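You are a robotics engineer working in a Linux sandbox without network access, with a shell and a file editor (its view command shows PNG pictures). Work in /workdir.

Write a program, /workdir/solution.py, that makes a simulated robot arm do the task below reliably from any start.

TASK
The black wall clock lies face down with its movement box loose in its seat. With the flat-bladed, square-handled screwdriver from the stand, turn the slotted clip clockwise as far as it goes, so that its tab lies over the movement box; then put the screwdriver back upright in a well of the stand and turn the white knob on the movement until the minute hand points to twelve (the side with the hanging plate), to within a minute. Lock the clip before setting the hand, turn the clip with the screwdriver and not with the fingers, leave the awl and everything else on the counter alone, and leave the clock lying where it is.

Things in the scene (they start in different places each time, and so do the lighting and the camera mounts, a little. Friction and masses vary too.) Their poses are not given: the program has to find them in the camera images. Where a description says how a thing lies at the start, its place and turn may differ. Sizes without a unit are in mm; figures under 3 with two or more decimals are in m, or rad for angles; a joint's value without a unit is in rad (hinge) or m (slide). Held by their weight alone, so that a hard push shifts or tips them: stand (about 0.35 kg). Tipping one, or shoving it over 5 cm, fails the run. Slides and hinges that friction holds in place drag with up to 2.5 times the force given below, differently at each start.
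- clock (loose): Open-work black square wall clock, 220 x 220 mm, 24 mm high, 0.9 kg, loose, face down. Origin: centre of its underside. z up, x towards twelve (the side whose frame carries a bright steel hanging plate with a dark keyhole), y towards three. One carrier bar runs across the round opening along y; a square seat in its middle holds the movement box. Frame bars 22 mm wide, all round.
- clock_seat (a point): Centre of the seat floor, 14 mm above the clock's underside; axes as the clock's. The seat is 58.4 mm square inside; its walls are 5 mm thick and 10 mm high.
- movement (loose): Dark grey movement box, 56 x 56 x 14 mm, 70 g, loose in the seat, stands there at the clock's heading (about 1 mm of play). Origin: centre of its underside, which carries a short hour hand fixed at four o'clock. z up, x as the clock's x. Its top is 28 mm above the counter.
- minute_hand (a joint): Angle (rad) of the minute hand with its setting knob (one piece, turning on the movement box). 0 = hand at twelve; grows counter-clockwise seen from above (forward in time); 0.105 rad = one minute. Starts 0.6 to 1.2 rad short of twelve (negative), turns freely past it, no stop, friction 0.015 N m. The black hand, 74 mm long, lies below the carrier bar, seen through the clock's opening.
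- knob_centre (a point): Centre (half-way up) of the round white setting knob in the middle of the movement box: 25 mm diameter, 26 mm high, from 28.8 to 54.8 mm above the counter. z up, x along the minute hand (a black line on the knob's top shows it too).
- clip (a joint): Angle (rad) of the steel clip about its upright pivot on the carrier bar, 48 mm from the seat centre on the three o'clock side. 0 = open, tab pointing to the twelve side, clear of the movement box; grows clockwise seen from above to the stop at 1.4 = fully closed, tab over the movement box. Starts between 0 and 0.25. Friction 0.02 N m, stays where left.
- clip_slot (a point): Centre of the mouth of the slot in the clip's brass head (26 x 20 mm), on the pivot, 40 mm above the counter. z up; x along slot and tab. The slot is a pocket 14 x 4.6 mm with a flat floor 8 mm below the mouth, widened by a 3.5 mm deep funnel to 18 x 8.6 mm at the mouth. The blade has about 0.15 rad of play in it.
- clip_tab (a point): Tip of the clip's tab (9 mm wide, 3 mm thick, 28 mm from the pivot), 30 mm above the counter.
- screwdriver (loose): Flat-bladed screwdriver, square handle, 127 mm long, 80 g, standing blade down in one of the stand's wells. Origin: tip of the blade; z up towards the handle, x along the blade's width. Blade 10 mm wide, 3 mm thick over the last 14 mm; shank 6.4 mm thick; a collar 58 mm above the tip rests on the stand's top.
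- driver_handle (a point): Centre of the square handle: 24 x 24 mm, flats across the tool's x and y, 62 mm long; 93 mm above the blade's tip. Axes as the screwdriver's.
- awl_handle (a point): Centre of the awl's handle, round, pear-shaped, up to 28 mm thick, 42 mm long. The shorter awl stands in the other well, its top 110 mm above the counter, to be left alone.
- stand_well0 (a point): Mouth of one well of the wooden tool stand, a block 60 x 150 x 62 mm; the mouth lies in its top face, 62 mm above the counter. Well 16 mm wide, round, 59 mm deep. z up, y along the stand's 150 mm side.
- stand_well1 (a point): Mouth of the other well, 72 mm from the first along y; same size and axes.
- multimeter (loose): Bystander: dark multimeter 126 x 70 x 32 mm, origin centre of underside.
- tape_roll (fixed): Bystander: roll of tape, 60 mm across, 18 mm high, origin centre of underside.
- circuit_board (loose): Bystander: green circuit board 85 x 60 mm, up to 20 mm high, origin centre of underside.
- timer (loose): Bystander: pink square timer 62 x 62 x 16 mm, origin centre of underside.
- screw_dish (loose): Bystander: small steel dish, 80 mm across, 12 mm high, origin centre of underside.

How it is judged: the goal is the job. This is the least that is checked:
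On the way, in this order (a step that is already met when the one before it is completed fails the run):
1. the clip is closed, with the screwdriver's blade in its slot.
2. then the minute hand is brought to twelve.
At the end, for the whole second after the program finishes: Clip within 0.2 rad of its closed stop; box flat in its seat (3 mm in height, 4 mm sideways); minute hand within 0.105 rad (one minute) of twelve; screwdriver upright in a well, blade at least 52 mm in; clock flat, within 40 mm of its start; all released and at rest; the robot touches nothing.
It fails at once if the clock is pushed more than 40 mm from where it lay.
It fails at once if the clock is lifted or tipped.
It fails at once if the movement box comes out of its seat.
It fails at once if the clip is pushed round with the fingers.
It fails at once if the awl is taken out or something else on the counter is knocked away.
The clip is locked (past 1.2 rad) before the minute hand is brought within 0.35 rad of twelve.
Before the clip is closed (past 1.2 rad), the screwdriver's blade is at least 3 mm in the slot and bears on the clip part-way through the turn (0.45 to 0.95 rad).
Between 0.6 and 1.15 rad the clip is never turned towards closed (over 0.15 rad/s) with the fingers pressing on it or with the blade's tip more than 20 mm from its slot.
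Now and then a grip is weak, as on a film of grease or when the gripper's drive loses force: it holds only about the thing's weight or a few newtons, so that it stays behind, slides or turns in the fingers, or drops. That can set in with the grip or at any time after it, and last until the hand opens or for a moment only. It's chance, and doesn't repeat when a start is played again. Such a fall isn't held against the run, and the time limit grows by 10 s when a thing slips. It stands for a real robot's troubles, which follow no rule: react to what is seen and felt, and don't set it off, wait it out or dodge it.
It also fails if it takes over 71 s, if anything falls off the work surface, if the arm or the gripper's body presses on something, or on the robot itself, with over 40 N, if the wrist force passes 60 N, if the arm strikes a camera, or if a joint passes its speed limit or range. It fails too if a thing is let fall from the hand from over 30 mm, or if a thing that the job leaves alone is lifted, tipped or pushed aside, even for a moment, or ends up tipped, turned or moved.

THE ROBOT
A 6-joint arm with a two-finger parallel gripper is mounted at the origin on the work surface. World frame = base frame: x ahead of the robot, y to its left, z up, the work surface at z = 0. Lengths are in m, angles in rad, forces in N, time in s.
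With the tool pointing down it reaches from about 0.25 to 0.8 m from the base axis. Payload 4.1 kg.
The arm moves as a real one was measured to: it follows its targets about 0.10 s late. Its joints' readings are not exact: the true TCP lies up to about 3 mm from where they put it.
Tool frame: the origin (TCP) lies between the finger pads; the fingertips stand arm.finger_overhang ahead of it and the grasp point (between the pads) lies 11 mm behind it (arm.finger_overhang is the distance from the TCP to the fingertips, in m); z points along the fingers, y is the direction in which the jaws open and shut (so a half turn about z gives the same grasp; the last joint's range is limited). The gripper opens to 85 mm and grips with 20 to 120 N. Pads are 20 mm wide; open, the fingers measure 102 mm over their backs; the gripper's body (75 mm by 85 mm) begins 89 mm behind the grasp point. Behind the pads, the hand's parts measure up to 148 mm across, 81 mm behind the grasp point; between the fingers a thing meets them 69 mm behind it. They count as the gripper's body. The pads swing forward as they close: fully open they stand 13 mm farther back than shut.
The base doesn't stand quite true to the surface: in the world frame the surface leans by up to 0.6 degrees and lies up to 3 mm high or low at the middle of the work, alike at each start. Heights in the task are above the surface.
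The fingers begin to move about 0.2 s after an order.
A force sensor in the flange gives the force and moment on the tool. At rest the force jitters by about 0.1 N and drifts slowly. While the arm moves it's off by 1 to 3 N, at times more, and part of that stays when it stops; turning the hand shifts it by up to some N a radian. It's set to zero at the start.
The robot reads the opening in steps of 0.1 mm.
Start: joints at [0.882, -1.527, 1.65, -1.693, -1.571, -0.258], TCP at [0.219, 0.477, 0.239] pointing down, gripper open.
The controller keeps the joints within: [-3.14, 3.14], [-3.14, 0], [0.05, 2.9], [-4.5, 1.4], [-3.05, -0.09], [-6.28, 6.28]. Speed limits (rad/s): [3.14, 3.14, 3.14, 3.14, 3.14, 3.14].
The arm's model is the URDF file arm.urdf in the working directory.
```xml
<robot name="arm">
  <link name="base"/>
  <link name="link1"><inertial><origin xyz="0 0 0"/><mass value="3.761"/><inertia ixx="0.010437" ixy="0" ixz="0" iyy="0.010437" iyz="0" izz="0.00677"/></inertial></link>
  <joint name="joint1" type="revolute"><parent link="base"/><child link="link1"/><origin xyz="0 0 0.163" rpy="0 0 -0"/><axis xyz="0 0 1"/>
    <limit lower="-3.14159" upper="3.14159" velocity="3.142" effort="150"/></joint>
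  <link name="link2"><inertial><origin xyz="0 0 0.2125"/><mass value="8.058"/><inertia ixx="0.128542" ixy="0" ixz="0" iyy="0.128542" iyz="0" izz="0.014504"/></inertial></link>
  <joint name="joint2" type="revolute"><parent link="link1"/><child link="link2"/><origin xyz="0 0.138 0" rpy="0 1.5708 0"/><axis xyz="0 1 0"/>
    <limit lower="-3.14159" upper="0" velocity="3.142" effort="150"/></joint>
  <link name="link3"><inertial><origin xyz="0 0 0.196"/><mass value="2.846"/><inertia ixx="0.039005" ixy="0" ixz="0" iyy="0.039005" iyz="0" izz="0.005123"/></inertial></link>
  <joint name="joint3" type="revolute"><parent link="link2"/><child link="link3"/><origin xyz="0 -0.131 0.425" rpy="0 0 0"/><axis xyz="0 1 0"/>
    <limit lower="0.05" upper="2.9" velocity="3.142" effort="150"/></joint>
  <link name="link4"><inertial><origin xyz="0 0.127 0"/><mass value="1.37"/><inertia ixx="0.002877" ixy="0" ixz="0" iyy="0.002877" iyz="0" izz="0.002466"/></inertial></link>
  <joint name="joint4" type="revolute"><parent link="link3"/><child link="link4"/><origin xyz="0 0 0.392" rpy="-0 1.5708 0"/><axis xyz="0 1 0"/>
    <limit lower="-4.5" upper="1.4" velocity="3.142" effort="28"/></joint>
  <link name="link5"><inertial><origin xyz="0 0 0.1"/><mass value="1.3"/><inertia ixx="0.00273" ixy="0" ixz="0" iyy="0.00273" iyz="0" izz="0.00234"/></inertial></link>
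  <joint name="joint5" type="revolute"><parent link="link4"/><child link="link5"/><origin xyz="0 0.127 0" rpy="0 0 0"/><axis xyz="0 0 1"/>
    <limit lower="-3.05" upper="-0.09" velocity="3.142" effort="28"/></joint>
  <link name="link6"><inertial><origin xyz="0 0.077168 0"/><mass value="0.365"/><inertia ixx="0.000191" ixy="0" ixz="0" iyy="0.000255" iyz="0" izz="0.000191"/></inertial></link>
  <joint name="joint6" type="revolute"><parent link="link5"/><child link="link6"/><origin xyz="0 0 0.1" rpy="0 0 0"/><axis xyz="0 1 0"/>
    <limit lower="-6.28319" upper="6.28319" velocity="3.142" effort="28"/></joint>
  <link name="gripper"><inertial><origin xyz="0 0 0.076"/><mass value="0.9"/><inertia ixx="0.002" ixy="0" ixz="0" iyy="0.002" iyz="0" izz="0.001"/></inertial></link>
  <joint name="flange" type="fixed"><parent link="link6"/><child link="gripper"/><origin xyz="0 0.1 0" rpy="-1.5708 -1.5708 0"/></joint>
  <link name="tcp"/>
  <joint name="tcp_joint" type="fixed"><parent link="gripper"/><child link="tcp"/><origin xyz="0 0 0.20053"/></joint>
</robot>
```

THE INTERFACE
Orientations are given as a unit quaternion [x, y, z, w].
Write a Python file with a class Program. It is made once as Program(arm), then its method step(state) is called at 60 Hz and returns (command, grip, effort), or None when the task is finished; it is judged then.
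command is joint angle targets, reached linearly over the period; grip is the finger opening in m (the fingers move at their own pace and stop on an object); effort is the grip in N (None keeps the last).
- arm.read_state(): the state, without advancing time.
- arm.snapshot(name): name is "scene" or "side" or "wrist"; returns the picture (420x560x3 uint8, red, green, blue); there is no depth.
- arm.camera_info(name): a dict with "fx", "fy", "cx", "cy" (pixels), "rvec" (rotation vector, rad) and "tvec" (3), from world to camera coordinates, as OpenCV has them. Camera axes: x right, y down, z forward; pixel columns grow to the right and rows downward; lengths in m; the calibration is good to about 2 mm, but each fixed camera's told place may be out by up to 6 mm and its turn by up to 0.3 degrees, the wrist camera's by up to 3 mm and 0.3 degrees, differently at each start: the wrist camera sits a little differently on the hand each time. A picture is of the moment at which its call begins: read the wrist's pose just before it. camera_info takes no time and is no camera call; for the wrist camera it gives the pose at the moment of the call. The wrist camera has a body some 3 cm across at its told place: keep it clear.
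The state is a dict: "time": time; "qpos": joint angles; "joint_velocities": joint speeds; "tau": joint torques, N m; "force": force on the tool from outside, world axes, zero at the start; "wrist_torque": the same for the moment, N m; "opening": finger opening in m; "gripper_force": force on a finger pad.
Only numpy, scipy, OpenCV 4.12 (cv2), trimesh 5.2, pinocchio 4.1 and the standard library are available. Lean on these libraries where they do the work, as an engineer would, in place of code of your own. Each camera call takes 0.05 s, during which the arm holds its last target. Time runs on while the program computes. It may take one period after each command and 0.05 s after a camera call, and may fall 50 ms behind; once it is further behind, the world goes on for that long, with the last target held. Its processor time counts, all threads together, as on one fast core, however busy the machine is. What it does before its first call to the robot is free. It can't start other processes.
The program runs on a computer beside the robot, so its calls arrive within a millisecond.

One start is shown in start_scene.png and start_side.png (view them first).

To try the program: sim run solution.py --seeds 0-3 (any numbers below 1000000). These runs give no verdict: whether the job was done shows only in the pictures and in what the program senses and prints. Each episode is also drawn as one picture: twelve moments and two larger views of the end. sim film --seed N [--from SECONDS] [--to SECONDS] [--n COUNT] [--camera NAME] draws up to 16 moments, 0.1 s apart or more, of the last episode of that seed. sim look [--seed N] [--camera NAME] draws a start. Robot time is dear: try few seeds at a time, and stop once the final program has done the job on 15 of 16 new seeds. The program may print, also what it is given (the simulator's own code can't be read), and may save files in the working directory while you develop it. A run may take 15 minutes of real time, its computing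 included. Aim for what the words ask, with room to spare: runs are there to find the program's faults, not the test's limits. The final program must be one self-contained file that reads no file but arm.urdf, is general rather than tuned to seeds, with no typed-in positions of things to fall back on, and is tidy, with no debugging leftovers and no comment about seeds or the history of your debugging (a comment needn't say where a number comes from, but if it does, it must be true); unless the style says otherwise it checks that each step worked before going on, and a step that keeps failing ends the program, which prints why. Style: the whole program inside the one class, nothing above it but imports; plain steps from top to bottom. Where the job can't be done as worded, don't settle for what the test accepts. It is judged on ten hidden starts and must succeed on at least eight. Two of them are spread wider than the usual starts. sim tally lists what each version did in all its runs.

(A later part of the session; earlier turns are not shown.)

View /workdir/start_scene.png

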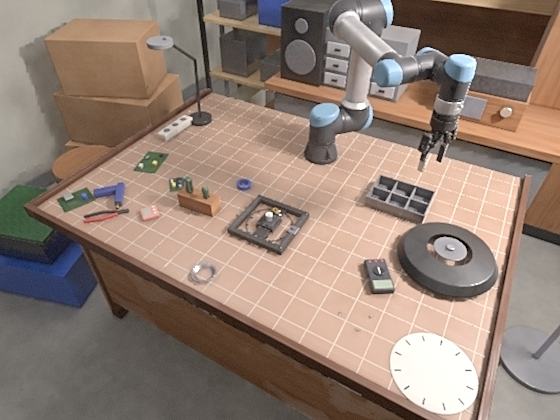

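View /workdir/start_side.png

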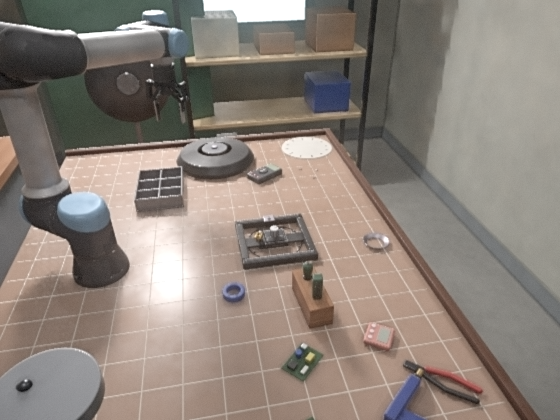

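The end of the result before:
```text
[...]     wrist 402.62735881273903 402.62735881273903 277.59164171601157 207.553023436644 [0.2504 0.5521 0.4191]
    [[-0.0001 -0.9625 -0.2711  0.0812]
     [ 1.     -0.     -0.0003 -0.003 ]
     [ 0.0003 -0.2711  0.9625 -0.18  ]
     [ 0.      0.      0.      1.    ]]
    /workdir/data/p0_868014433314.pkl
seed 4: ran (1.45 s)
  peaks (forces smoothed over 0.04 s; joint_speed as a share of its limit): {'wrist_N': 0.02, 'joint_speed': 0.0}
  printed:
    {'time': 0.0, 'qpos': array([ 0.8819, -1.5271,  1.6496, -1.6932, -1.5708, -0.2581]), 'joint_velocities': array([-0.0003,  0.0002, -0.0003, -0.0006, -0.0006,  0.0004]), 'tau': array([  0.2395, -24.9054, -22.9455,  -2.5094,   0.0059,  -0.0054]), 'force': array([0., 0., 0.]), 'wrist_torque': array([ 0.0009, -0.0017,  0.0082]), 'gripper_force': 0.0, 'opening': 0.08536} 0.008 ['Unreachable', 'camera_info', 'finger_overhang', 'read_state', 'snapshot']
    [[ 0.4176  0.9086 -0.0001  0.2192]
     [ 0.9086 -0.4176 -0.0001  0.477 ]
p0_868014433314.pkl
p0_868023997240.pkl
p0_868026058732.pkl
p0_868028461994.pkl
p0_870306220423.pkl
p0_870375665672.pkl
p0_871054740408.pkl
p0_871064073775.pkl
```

```bash
cd /workdir; cat > dev/ortho.py <<'E'
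import numpy as np,cv2,pickle,glob
def ortho(c,img,z,res=.003):
    X,Y=np.meshgrid(np.arange(.15,.95,res),np.arange(-.7,.5,res),indexing='ij')
    R=cv2.Rodrigues(np.array(c['rvec']))[0]
    P=np.stack([X,Y,X*0+z],-1)@R.T+c['tvec']
    return cv2.remap(img,(P[...,0]/P[...,2]*c['fx']+c['cx']).astype('f4'),(P[...,1]/P[...,2]*c['fy']+c['cy']).astype('f4'),cv2.INTER_CUBIC)
rows=[]
for f in sorted(glob.glob('data/p0*')):
    d=pickle.load(open(f,'rb'))
    rows.append(np.hstack([ortho(*d[n],.02) for n in('scene','side')]))
cv2.imwrite('m.png',np.vstack([np.hstack(rows[i:i+2]) for i in range(0,8,2)])[...,::-1])
E
python3 dev/ortho.py
```

View /workdir/m.png

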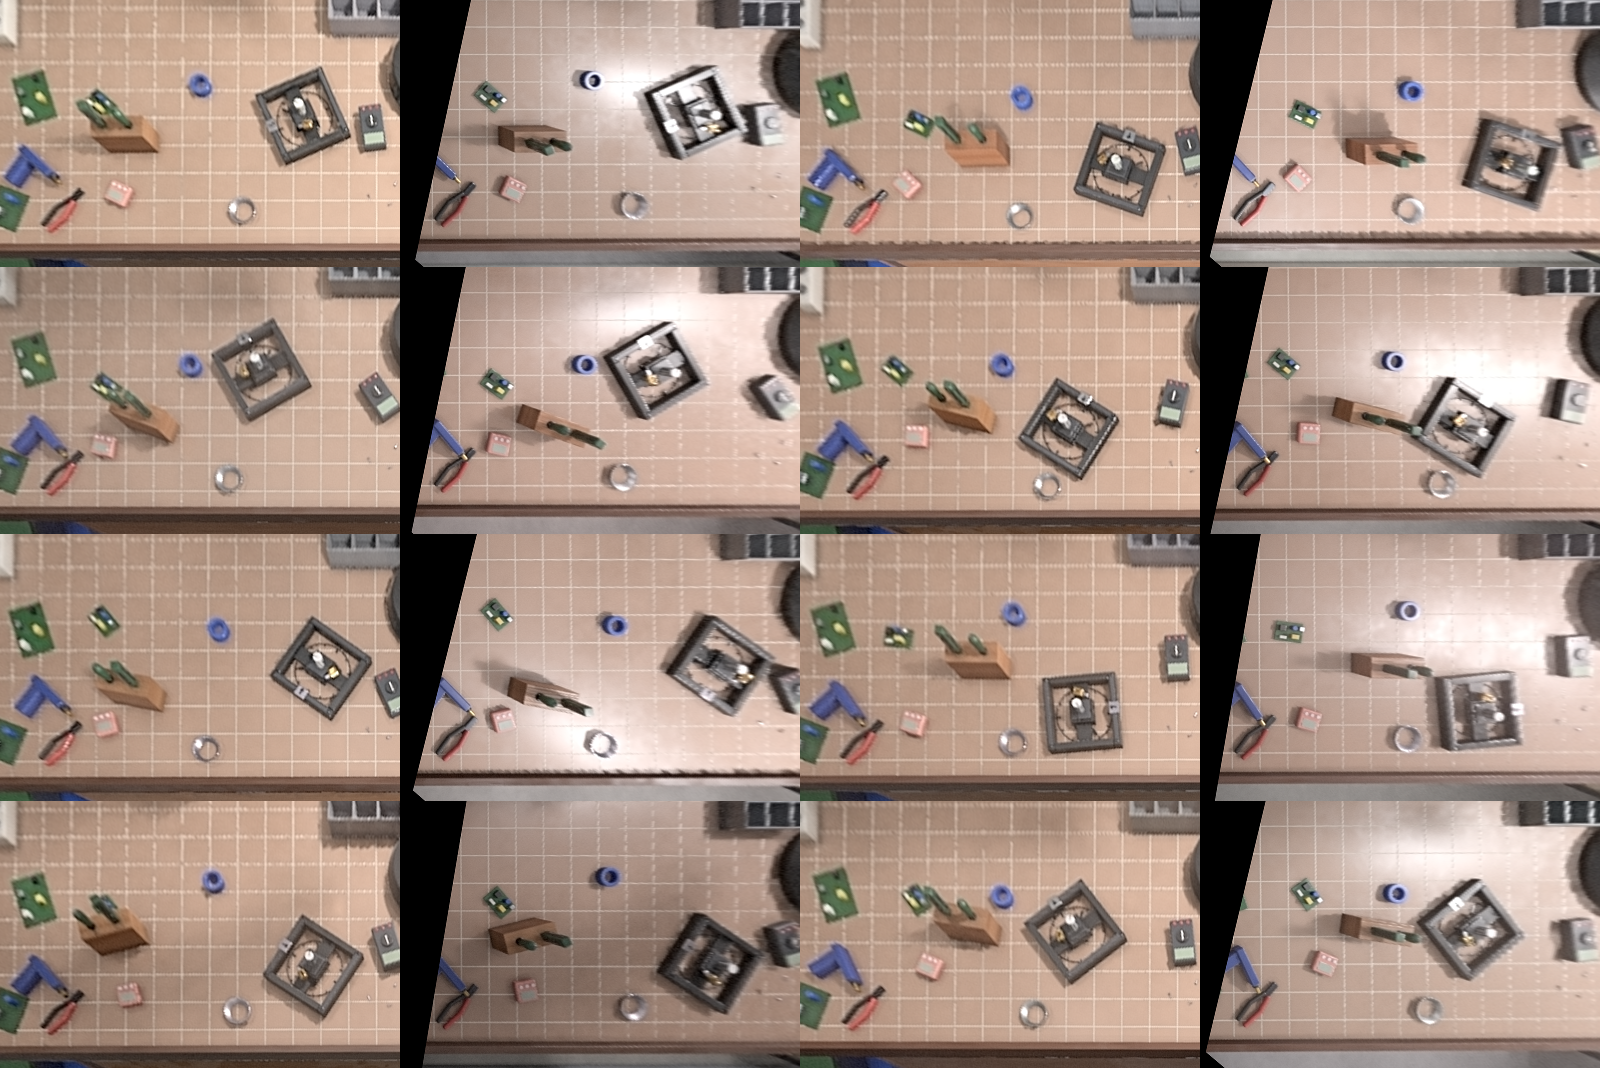

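```bash
cd /workdir; cat > dev/base.py <<'E'
import cv2
import numpy as np
import pinocchio as pin
from scipy.spatial.transform import Rotation
import pickle,time

class Program:
    DT = 1 / 60
    def __init__(self, arm):
        cv2.setNumThreads(1)
        self.arm = arm
        self.model = pin.buildModelFromUrdf("arm.urdf")
        self.data = self.model.createData()
        self.tcp_id = self.model.getFrameId("tcp")
        self.grip, self.effort = 0.085, 40.0
        self.script = self.run()
    def step(self, state):
        self.state = state
        try:
            next(self.script)
        except StopIteration:
            return None
        return self.q, self.grip, self.effort
    def fk(self, q):
        pin.framesForwardKinematics(self.model, self.data, np.asarray(q))
        pose = self.data.oMf[self.tcp_id]
        return pose.translation.copy(), pose.rotation.copy()
    def ik(self, p, R, q):
        q = q.copy()
        for _ in range(8):
            p0, R0 = self.fk(q)
            e = np.r_[p - p0, pin.log3(R @ R0.T)]
            if e @ e < 1e-12: break
            J = pin.computeFrameJacobian(self.model, self.data, q, self.tcp_id, pin.LOCAL_WORLD_ALIGNED)
            q += np.linalg.solve(J.T @ J + 1e-6 * np.eye(6), J.T @ e)
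        return q
    @staticmethod
    def down(yaw):
        c, s = np.cos(yaw), np.sin(yaw)
        return np.array([[c, s, 0], [s, -c, 0], [0, 0, -1.0]])
    def move(self, p, yaw, v=0.45, w=2.2):
        p0, y0 = self.p, self.yaw
        p=np.array(p)
        T = max(0.5, 1.57*np.linalg.norm(p - p0) / v, 1.57*abs(yaw - y0) / w)
        n = int(T / self.DT) + 1
        for i in range(1, n + 1):
            s = 0.5 - 0.5 * np.cos(np.pi * i / n)
            self.p, self.yaw = p0 + s * (p - p0), y0 + s * (yaw - y0)
            self.q = self.ik(self.p, self.down(self.yaw), self.q)
            yield
    def wait(self, t):
        for _ in range(round(t / self.DT)): yield
    def picture(self, name):
        q=self.arm.read_state()['qpos']
        c = self.arm.camera_info(name)
        return dict(img=self.arm.snapshot(name), R=cv2.Rodrigues(np.array(c['rvec'],float))[0], t=np.array(c['tvec'],float), f=np.array([c['fx'],c['fy']]), c=np.array([c['cx'],c['cy']]), hand=self.fk(q))
    @staticmethod
    def project(v, P):
        P = P @ v['R'].T + v['t']
        return P[..., :2] / P[..., 2:] * v['f'] + v['c']
    def sample(self, v, P):
        return cv2.remap(v['img'], self.project(v, P).astype('f4'), None, cv2.INTER_LINEAR, borderMode=cv2.BORDER_REPLICATE).astype('f4')
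    def coarse(self, v):
        res=.004
        X,Y=np.meshgrid(np.arange(.05,.95,res),np.arange(-.75,.75,res),indexing='ij')
        reach=(np.hypot(X,Y)<.83)&(np.hypot(X,Y)>.25)&(X>.2)
        top=self.sample(v,np.stack([X,Y,X*0+.016],-1))
        red=top[...,0]/np.median(top[...,0][reach])
        dark=np.clip((.85-red)/.3,0,1)
        a,b=np.meshgrid(*[np.arange(-45,46)*res]*2,indexing='ij')
        best=(-1,)
        for yaw in np.arange(0,np.pi/2,np.pi/36):
            d=np.maximum(abs(a*np.cos(yaw)+b*np.sin(yaw)),abs(b*np.cos(yaw)-a*np.sin(yaw)))
            on=(d>.088)&(d<.11);out=(d>.12)&(d<.135);ins=(d<.08)&(d>.05)
            sc=cv2.filter2D(dark,-1,(on/on.sum()-.6*out/out.sum()-.4*ins/ins.sum()).astype('f4'))*reach
            i=np.unravel_index(sc.argmax(),sc.shape)
            best=max(best,(sc[i],X[i],Y[i],yaw))
        top=self.sample(v,np.stack([X,Y,X*0+.031],-1))
        sat=(top[...,0]-top[...,2])/(top[...,0]+10)
        wood=((sat>np.median(sat[reach])+.1)&(top[...,1]<.85*top[...,0])&(top[...,1]>top[...,2]*1.1)).astype('f4')
        sc=cv2.GaussianBlur(wood,(0,0),.03/res)*reach
        i=np.unravel_index(sc.argmax(),sc.shape)
        self.dbg=np.hstack([dark,wood,sc])
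        return best,(sc[i],X[i],Y[i])
    def run(self):
        self.q=np.array(self.state['qpos']);self.p,R=self.fk(self.q);self.yaw=np.arctan2(R[1,0],R[0,0])
        V=dict(scene=self.picture('scene'),side=self.picture('side'),clock=[],stand=[])
        ck,st=self.coarse(V['scene']);print(ck,st);V['coarse']=ck,st
        for k,c,L in (('clock',ck,[(1.57,.18,0),(0,.18,0),(-1.57,.18,0),(-1.57,.09,.03)]),('stand',st,[(-1.57,.17,.04),(0,.17,.04),(1.57,.17,.04)])):
            for yaw,z,back in L:
                p=[c[1]-back*np.cos(yaw),c[2]-back*np.sin(yaw),z]
                if self.p[2]<.15: yield from self.move([*self.p[:2],.19],self.yaw)
                yield from self.move(p,yaw)
                yield from self.wait(.35)
                V[k].append(self.picture('wrist'));print(np.round((V[k][-1]['hand'][0]-self.p)*1e3,2),self.state['time'])
        pickle.dump(V,open('/workdir/data/p1_%d.pkl'%(time.time_ns()%10**12),'wb'))
E
cat > dev/t1.py <<'E'
import sys;sys.path.insert(0,'dev')
from base import *
import glob
P=Program(None);o=[]
for f in sorted(glob.glob('data/p0*')):
    c,img=pickle.load(open(f,'rb'))['scene']
    v=dict(img=img, R=cv2.Rodrigues(np.array(c['rvec'],float))[0], t=np.array(c['tvec'],float), f=np.array([c['fx'],c['fy']]), c=np.array([c['cx'],c['cy']]))
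    t=time.time();r=P.coarse(v);print(np.round(r[0],3),np.round(r[1],3),time.time()-t);o.append(P.dbg)
cv2.imwrite('m.png',np.vstack(o[:5])*255)
E
python3 dev/t1.py
```

View /workdir/m.png

```text
[0.764 0.498 0.202 0.436] [ 0.862  0.57  -0.294] 0.07204437255859375
[0.814 0.654 0.258 1.222] [ 0.864  0.614 -0.138] 0.06087779998779297
[0.754 0.462 0.082 0.524] [ 0.768  0.63  -0.222] 0.060074806213378906
[0.712 0.638 0.102 0.96 ] [ 0.827  0.606 -0.174] 0.06463623046875
[0.786 0.554 0.262 0.96 ] [ 0.811  0.638 -0.258] 0.0630190372467041
[0.734 0.686 0.142 0.087] [ 0.851  0.546 -0.134] 0.06372427940368652
[0.729 0.65  0.238 0.96 ] [ 0.933  0.558 -0.346] 0.06374502182006836
[0.737 0.546 0.126 0.611] [ 0.761  0.546 -0.146] 0.0625612735748291
[ WARN:0@0.744] global loadsave.cpp:1063 imwrite_ Unsupported depth image for selected encoder is fallbacked to CV_8U.
```

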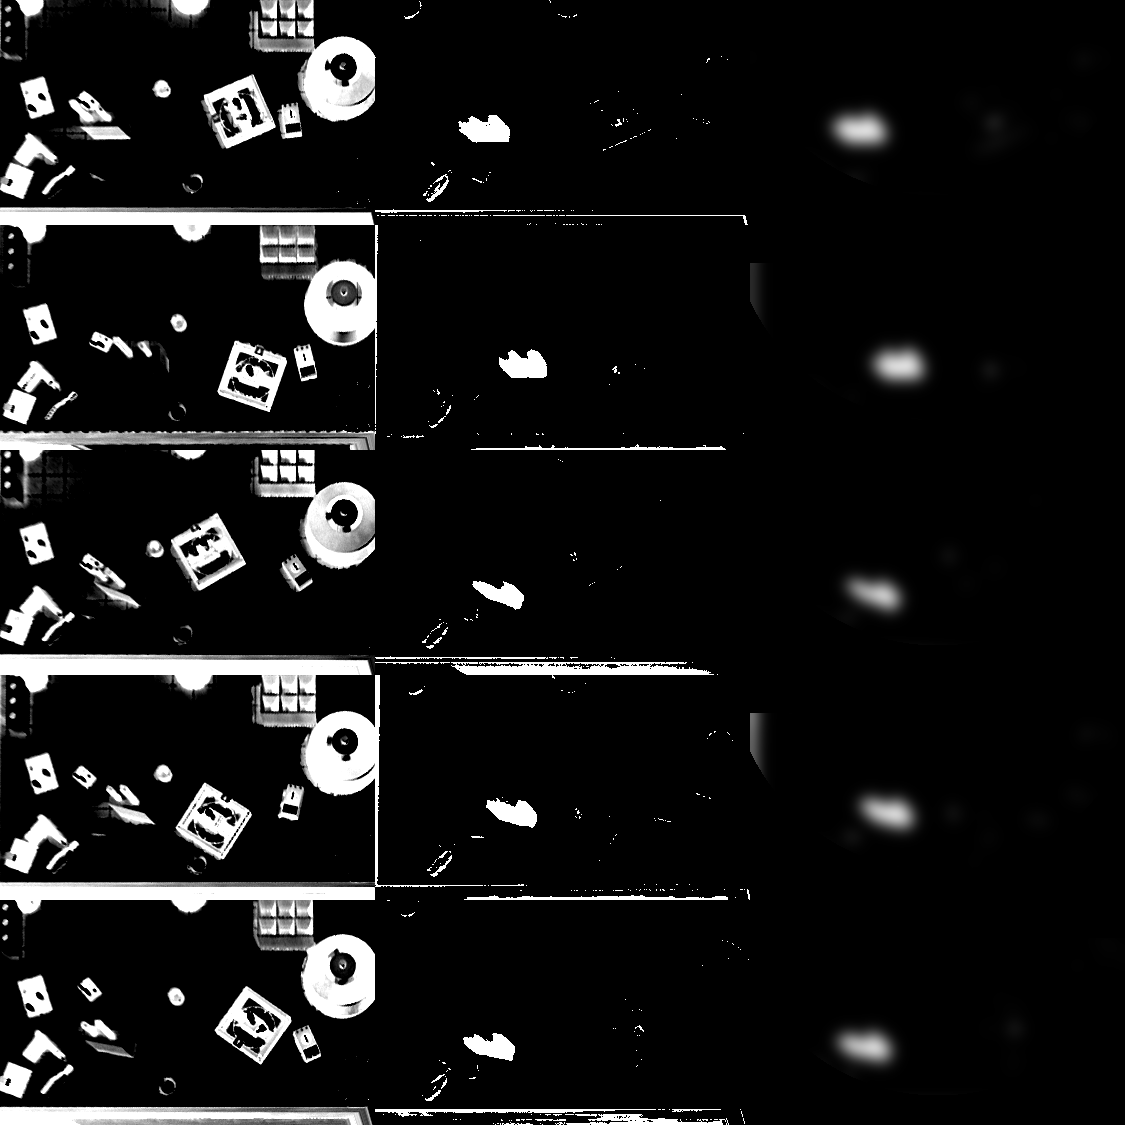

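```bash
cd /workdir; sim run dev/base.py --seeds 0-3 | cut -c1-250; cat > dev/show.py <<'E'
import sys,pickle,glob,cv2,numpy as np
F=sorted(glob.glob('data/p1*'))
D=[pickle.load(open(f,'rb')) for f in F]
cv2.imwrite('m.png',np.vstack([np.hstack([d['clock'][i]['img'] for i in (0,2,3)]) for d in D])[...,::-1])
cv2.imwrite('m2.png',np.vstack([np.hstack([v['img'] for v in d['stand']]) for d in D])[...,::-1])
E
python3 dev/show.py
```

View /workdir/m.png

View /workdir/m2.png

```text
seed 0: ran (12.6 s)
  peaks (forces smoothed over 0.04 s; joint_speed as a share of its limit): {'wrist_N': 1.87, 'joint_speed': 0.72}
  printed:
    (np.float32(0.7539614), np.float64(0.46200000000000035), np.float64(0.08200000000000074), np.float64(0.5235987755982988)) (np.float32(0.7683721), np.float64(0.6300000000000006), np.float64(-0.22199999999999953))
    [-0.   -0.01 -0.01] 2.0833
    [-0.  0. -0.] 3.6167
    [ 0.   -0.01 -0.  ] 5.15
    [-0.01  0.01 -0.01] 6.0667
    [-0.   -0.01 -0.02] 8.1833
    [ 0.   -0.01  0.  ] 9.7167
    [ 0. -0.  0.] 11.25
seed 1: ran (12.85 s)
  peaks (forces smoothed over 0.04 s; joint_speed as a share of its limit): {'wrist_N': 1.92, 'joint_speed': 0.72}
  printed:
    (np.float32(0.81409913), np.float64(0.6540000000000006), np.float64(0.2580000000000009), np.float64(1.2217304763960306)) (np.float32(0.8644113), np.float64(0.6140000000000005), np.float64(-0.13799999999999946))
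    [ 0.   -0.01 -0.02] 2.1667
    [-0.  0. -0.] 3.7
    [ 0.01 -0.01 -0.  ] 5.2333
    [-0.01  0.01 -0.01] 6.15
    [-0.01 -0.01 -0.  ] 8.4333
    [ 0.01 -0.    0.01] 9.9667
    [ 0. -0.  0.] 11.5
seed 2: ran (12.7 s)
  peaks (forces smoothed over 0.04 s; joint_speed as a share of its limit): {'wrist_N': 1.91, 'joint_speed': 0.72}
  printed:
    (np.float32(0.7121779), np.float64(0.6380000000000006), np.float64(0.10200000000000076), np.float64(0.9599310885968813)) (np.float32(0.82707447), np.float64(0.6060000000000005), np.float64(-0.1739999999999995))
    [ 0.   -0.   -0.01] 2.4333
    [-0.01  0.   -0.01] 3.9667
    [0. 0. 0.] 5.5
    [-0.01  0.01 -0.01] 6.4167
    [-0.   -0.02 -0.  ] 8.2833
    [ 0. -0.  0.] 9.8167
    [ 0. -0. -0.] 11.35
seed 3: ran (12.87 s)
  peaks (forces smoothed over 0.04 s; joint_speed as a share of its limit): {'wrist_N': 1.88, 'joint_speed': 0.72}
  printed:
    (np.float32(0.7643077), np.float64(0.4980000000000004), np.float64(0.20200000000000085), np.float64(0.4363323129985824)) (np.float32(0.8622719), np.float64(0.5700000000000005), np.float64(-0.2939999999999996))
    [ 0.01 -0.01 -0.  ] 1.8333
    [0.   0.   0.01] 3.3667
    [0.   0.01 0.  ] 4.9
    [-0.01  0.   -0.01] 5.8167
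    [ 0. -0. -0.] 8.45
    [-0.   -0.01  0.  ] 9.9833
    [ 0.  0. -0.] 11.5167
seed 0 drawn, picture: /workdir/pics/film_12_0.png
seed 1 drawn, picture: /workdir/pics/film_12_1.png
seed 2 drawn, picture: /workdir/pics/film_12_2.png
seed 3 drawn, picture: /workdir/pics/film_12_3.png
4 run
```

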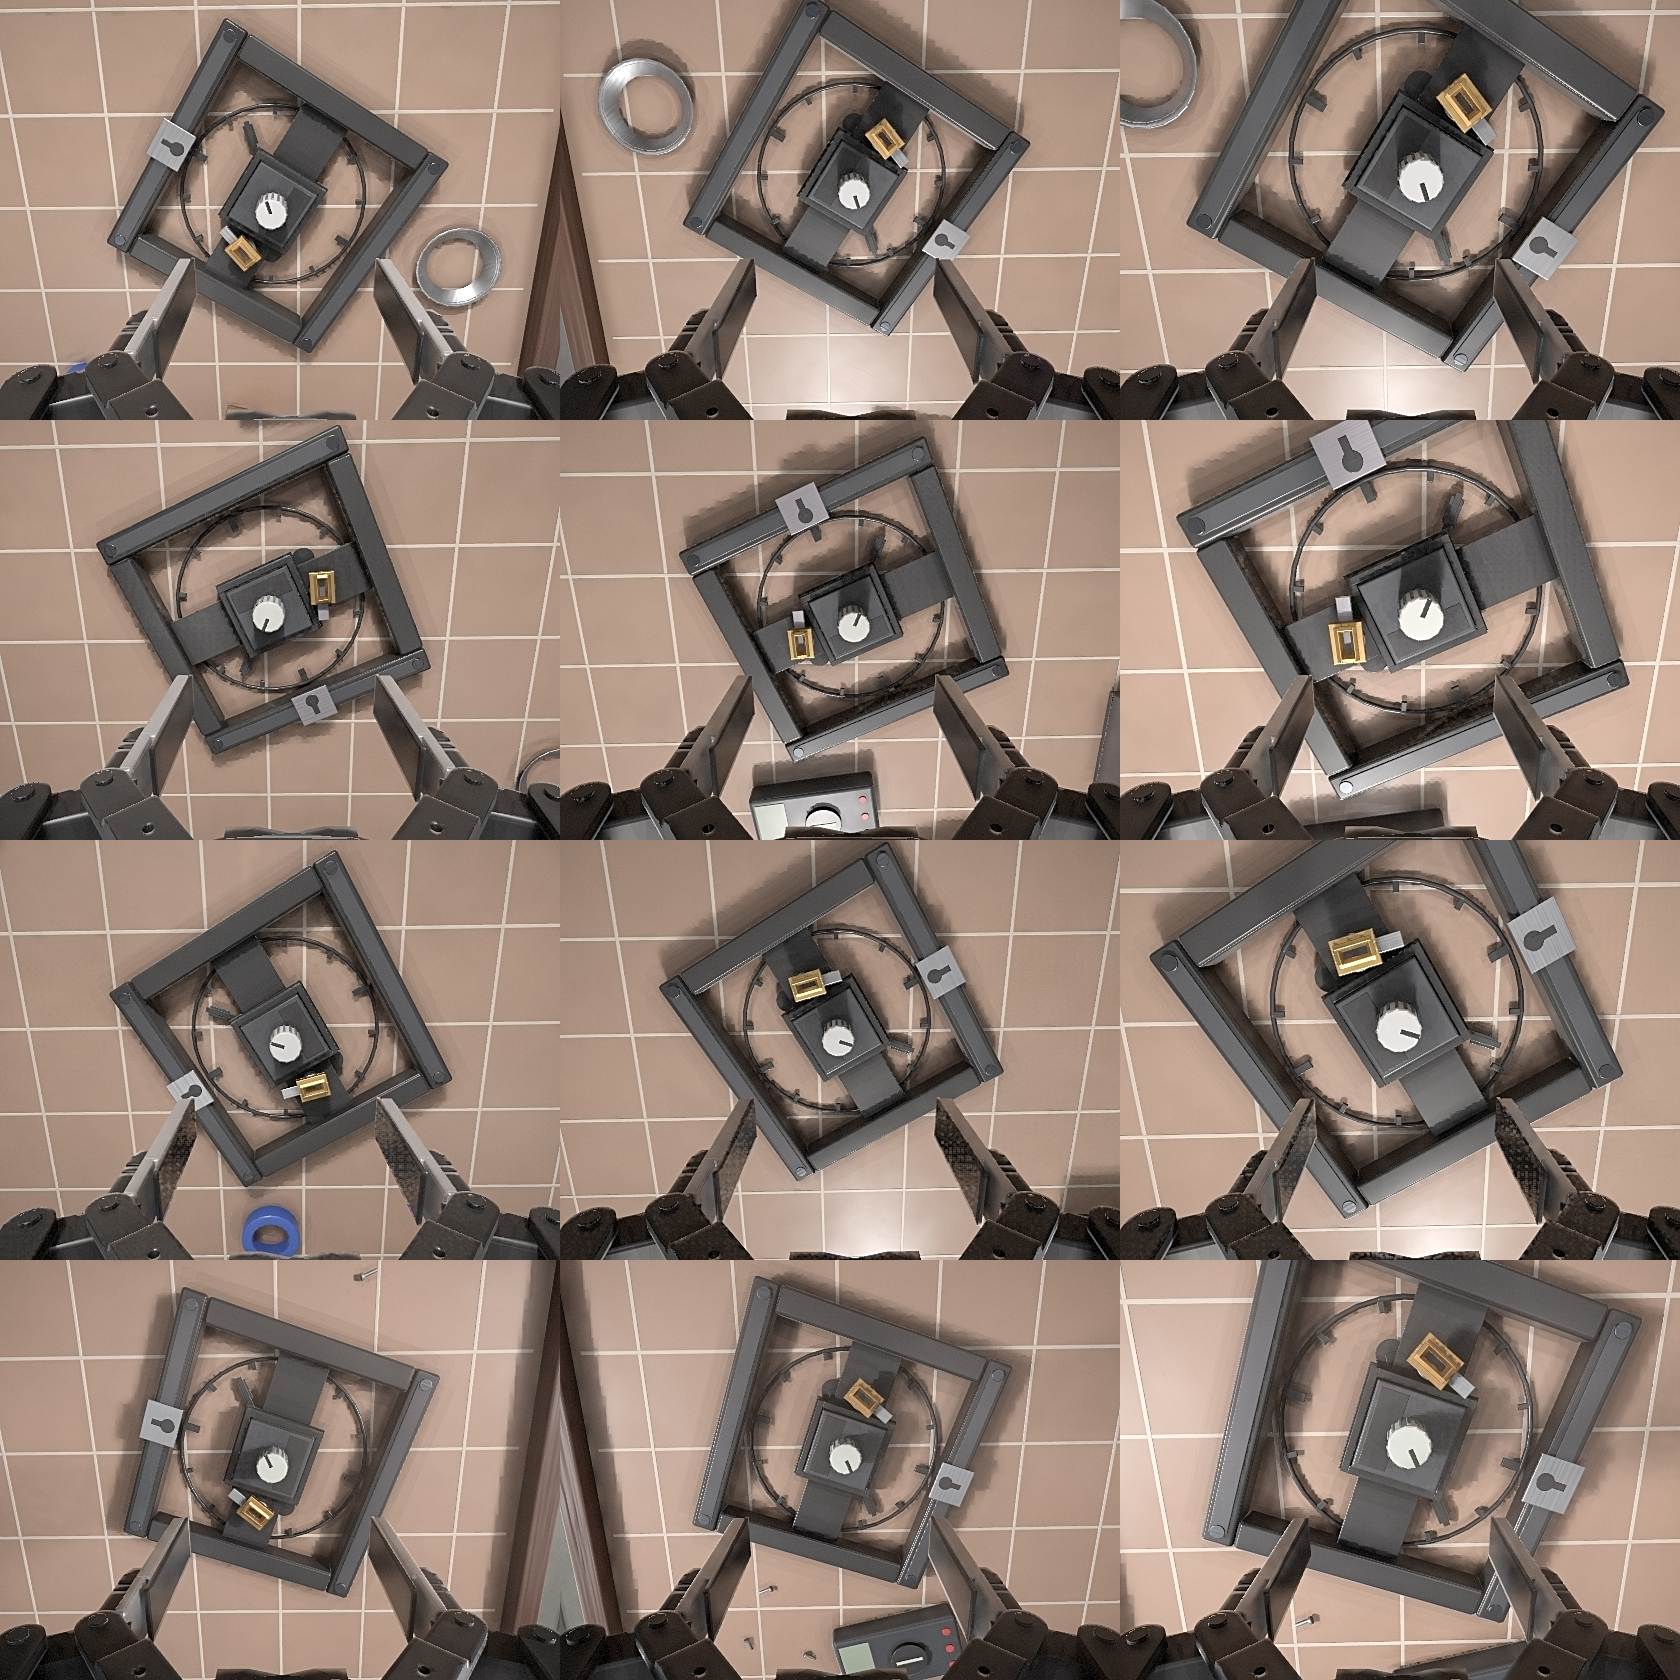

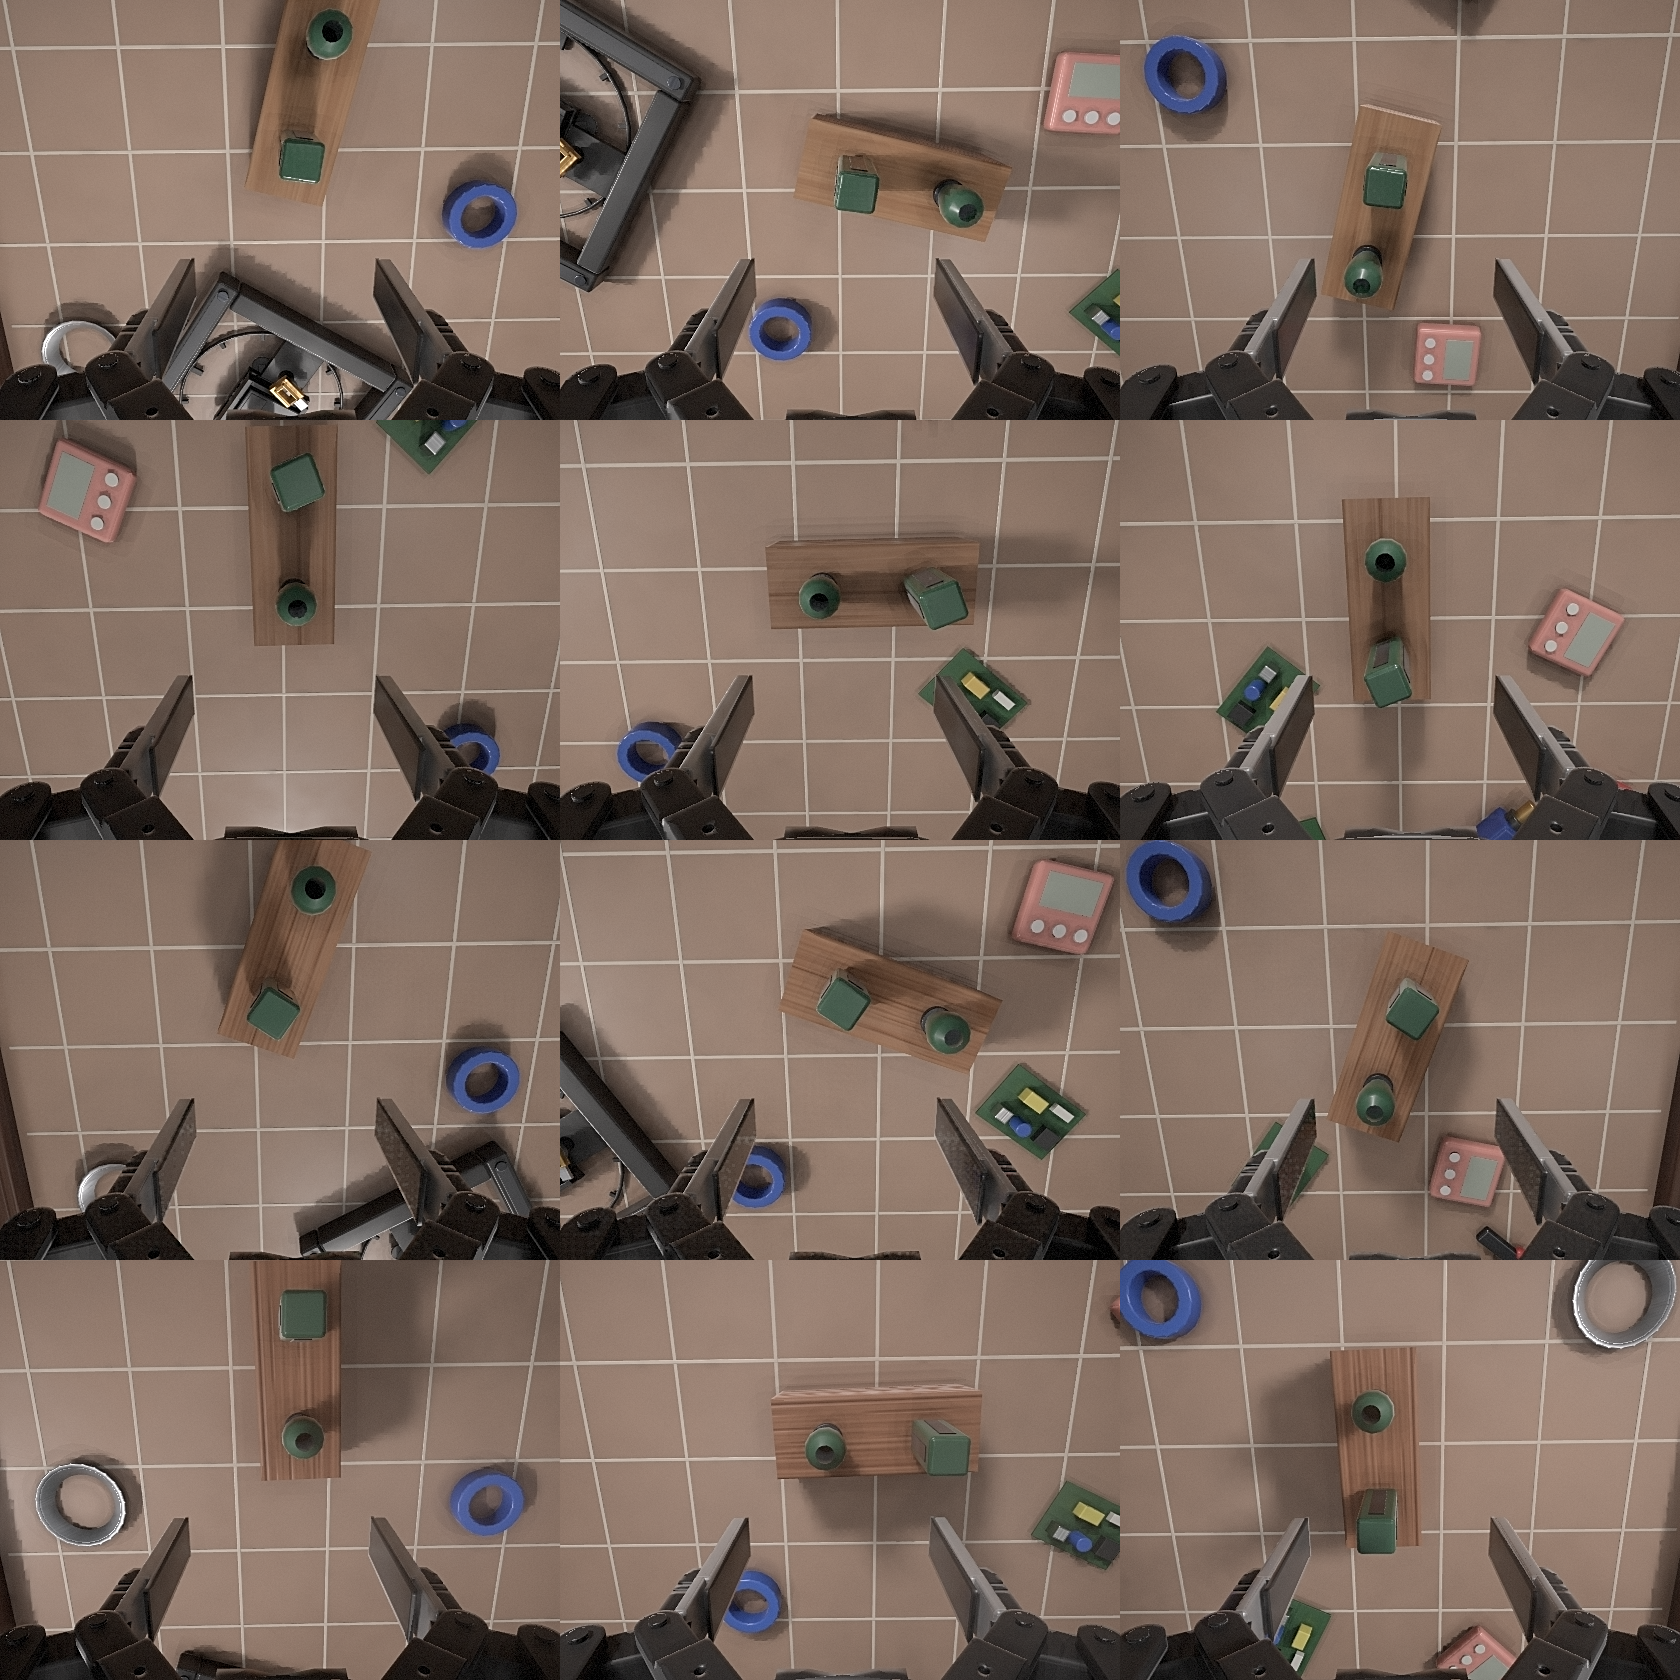

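```bash
cd /workdir; cat > dev/t2.py <<'E'
import sys;sys.path.insert(0,'dev')
from base import *
import glob
np.set_printoptions(precision=4,suppress=True)
P=Program(None);o=[]
def ray(v,px,z):
    c=-v['R'].T@v['t'];d=v['R'].T@np.r_[(px-v['c'])/v['f'],1];return c+d*(z-c[2])/d[2]
def top(v,c,h,res):
    a=np.arange(-h,h,res);X,Y=np.meshgrid(a+c[0],a+c[1],indexing='ij');return P.sample(v,np.stack([X,Y,X*0+c[2]],-1))
def blob(m,k=0):
    n,l,s,c=cv2.connectedComponentsWithStats(m.astype('u1'));return c[1+np.argsort(-s[1:,4])[k]]
for f in sorted(glob.glob('data/p1*')):
    d=pickle.load(open(f,'rb'))
    for v in d['clock'][:3]+d['stand'][:1]:
        p,R=v['hand'];print(R.T@(-v['R'].T@v['t']-p),end=' ')
    print()
    v=d['clock'][3];I=v['img'].astype('f4');r,g,b=I.transpose(2,0,1)
    c=ray(v,blob((g-b>.25*g)&(g>60)),.04)
    m=(I.min(2)>190);m[260:]=0;m[:,:200]=0
    k=ray(v,blob(cv2.morphologyEx(m.astype('u1'),cv2.MORPH_OPEN,np.ones((7,7)))),.0548)
    row=[top(v,c,.032,.0002),top(v,k,.016,.0001)]
    for v in d['stand']:
        r,g,b=v['img'].astype('f4').transpose(2,0,1);m=(g>r*1.1)&(g>30)&(b>.72*g)
        row.append(top(v,ray(v,blob(m),.13),.024,.00015))
    o.append(np.hstack([x[:320,:320] for x in row]))
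cv2.imwrite('m.png',np.vstack(o)[...,::-1].astype('u1'))
E
python3 dev/t2.py
```

View /workdir/m.png

```text
[ 0.0812 -0.003  -0.18  ] [ 0.0812 -0.003  -0.18  ] [ 0.0812 -0.003  -0.18  ] [ 0.0812 -0.003  -0.18  ] 
[ 0.0812 -0.003  -0.18  ] [ 0.0812 -0.003  -0.1799] [ 0.0812 -0.003  -0.18  ] [ 0.0812 -0.003  -0.1799] 
[ 0.0812 -0.003  -0.18  ] [ 0.0812 -0.003  -0.18  ] [ 0.0812 -0.003  -0.18  ] [ 0.0812 -0.003  -0.18  ] 
[ 0.0812 -0.003  -0.18  ] [ 0.0812 -0.003  -0.18  ] [ 0.0812 -0.003  -0.18  ] [ 0.0812 -0.003  -0.18  ]
```

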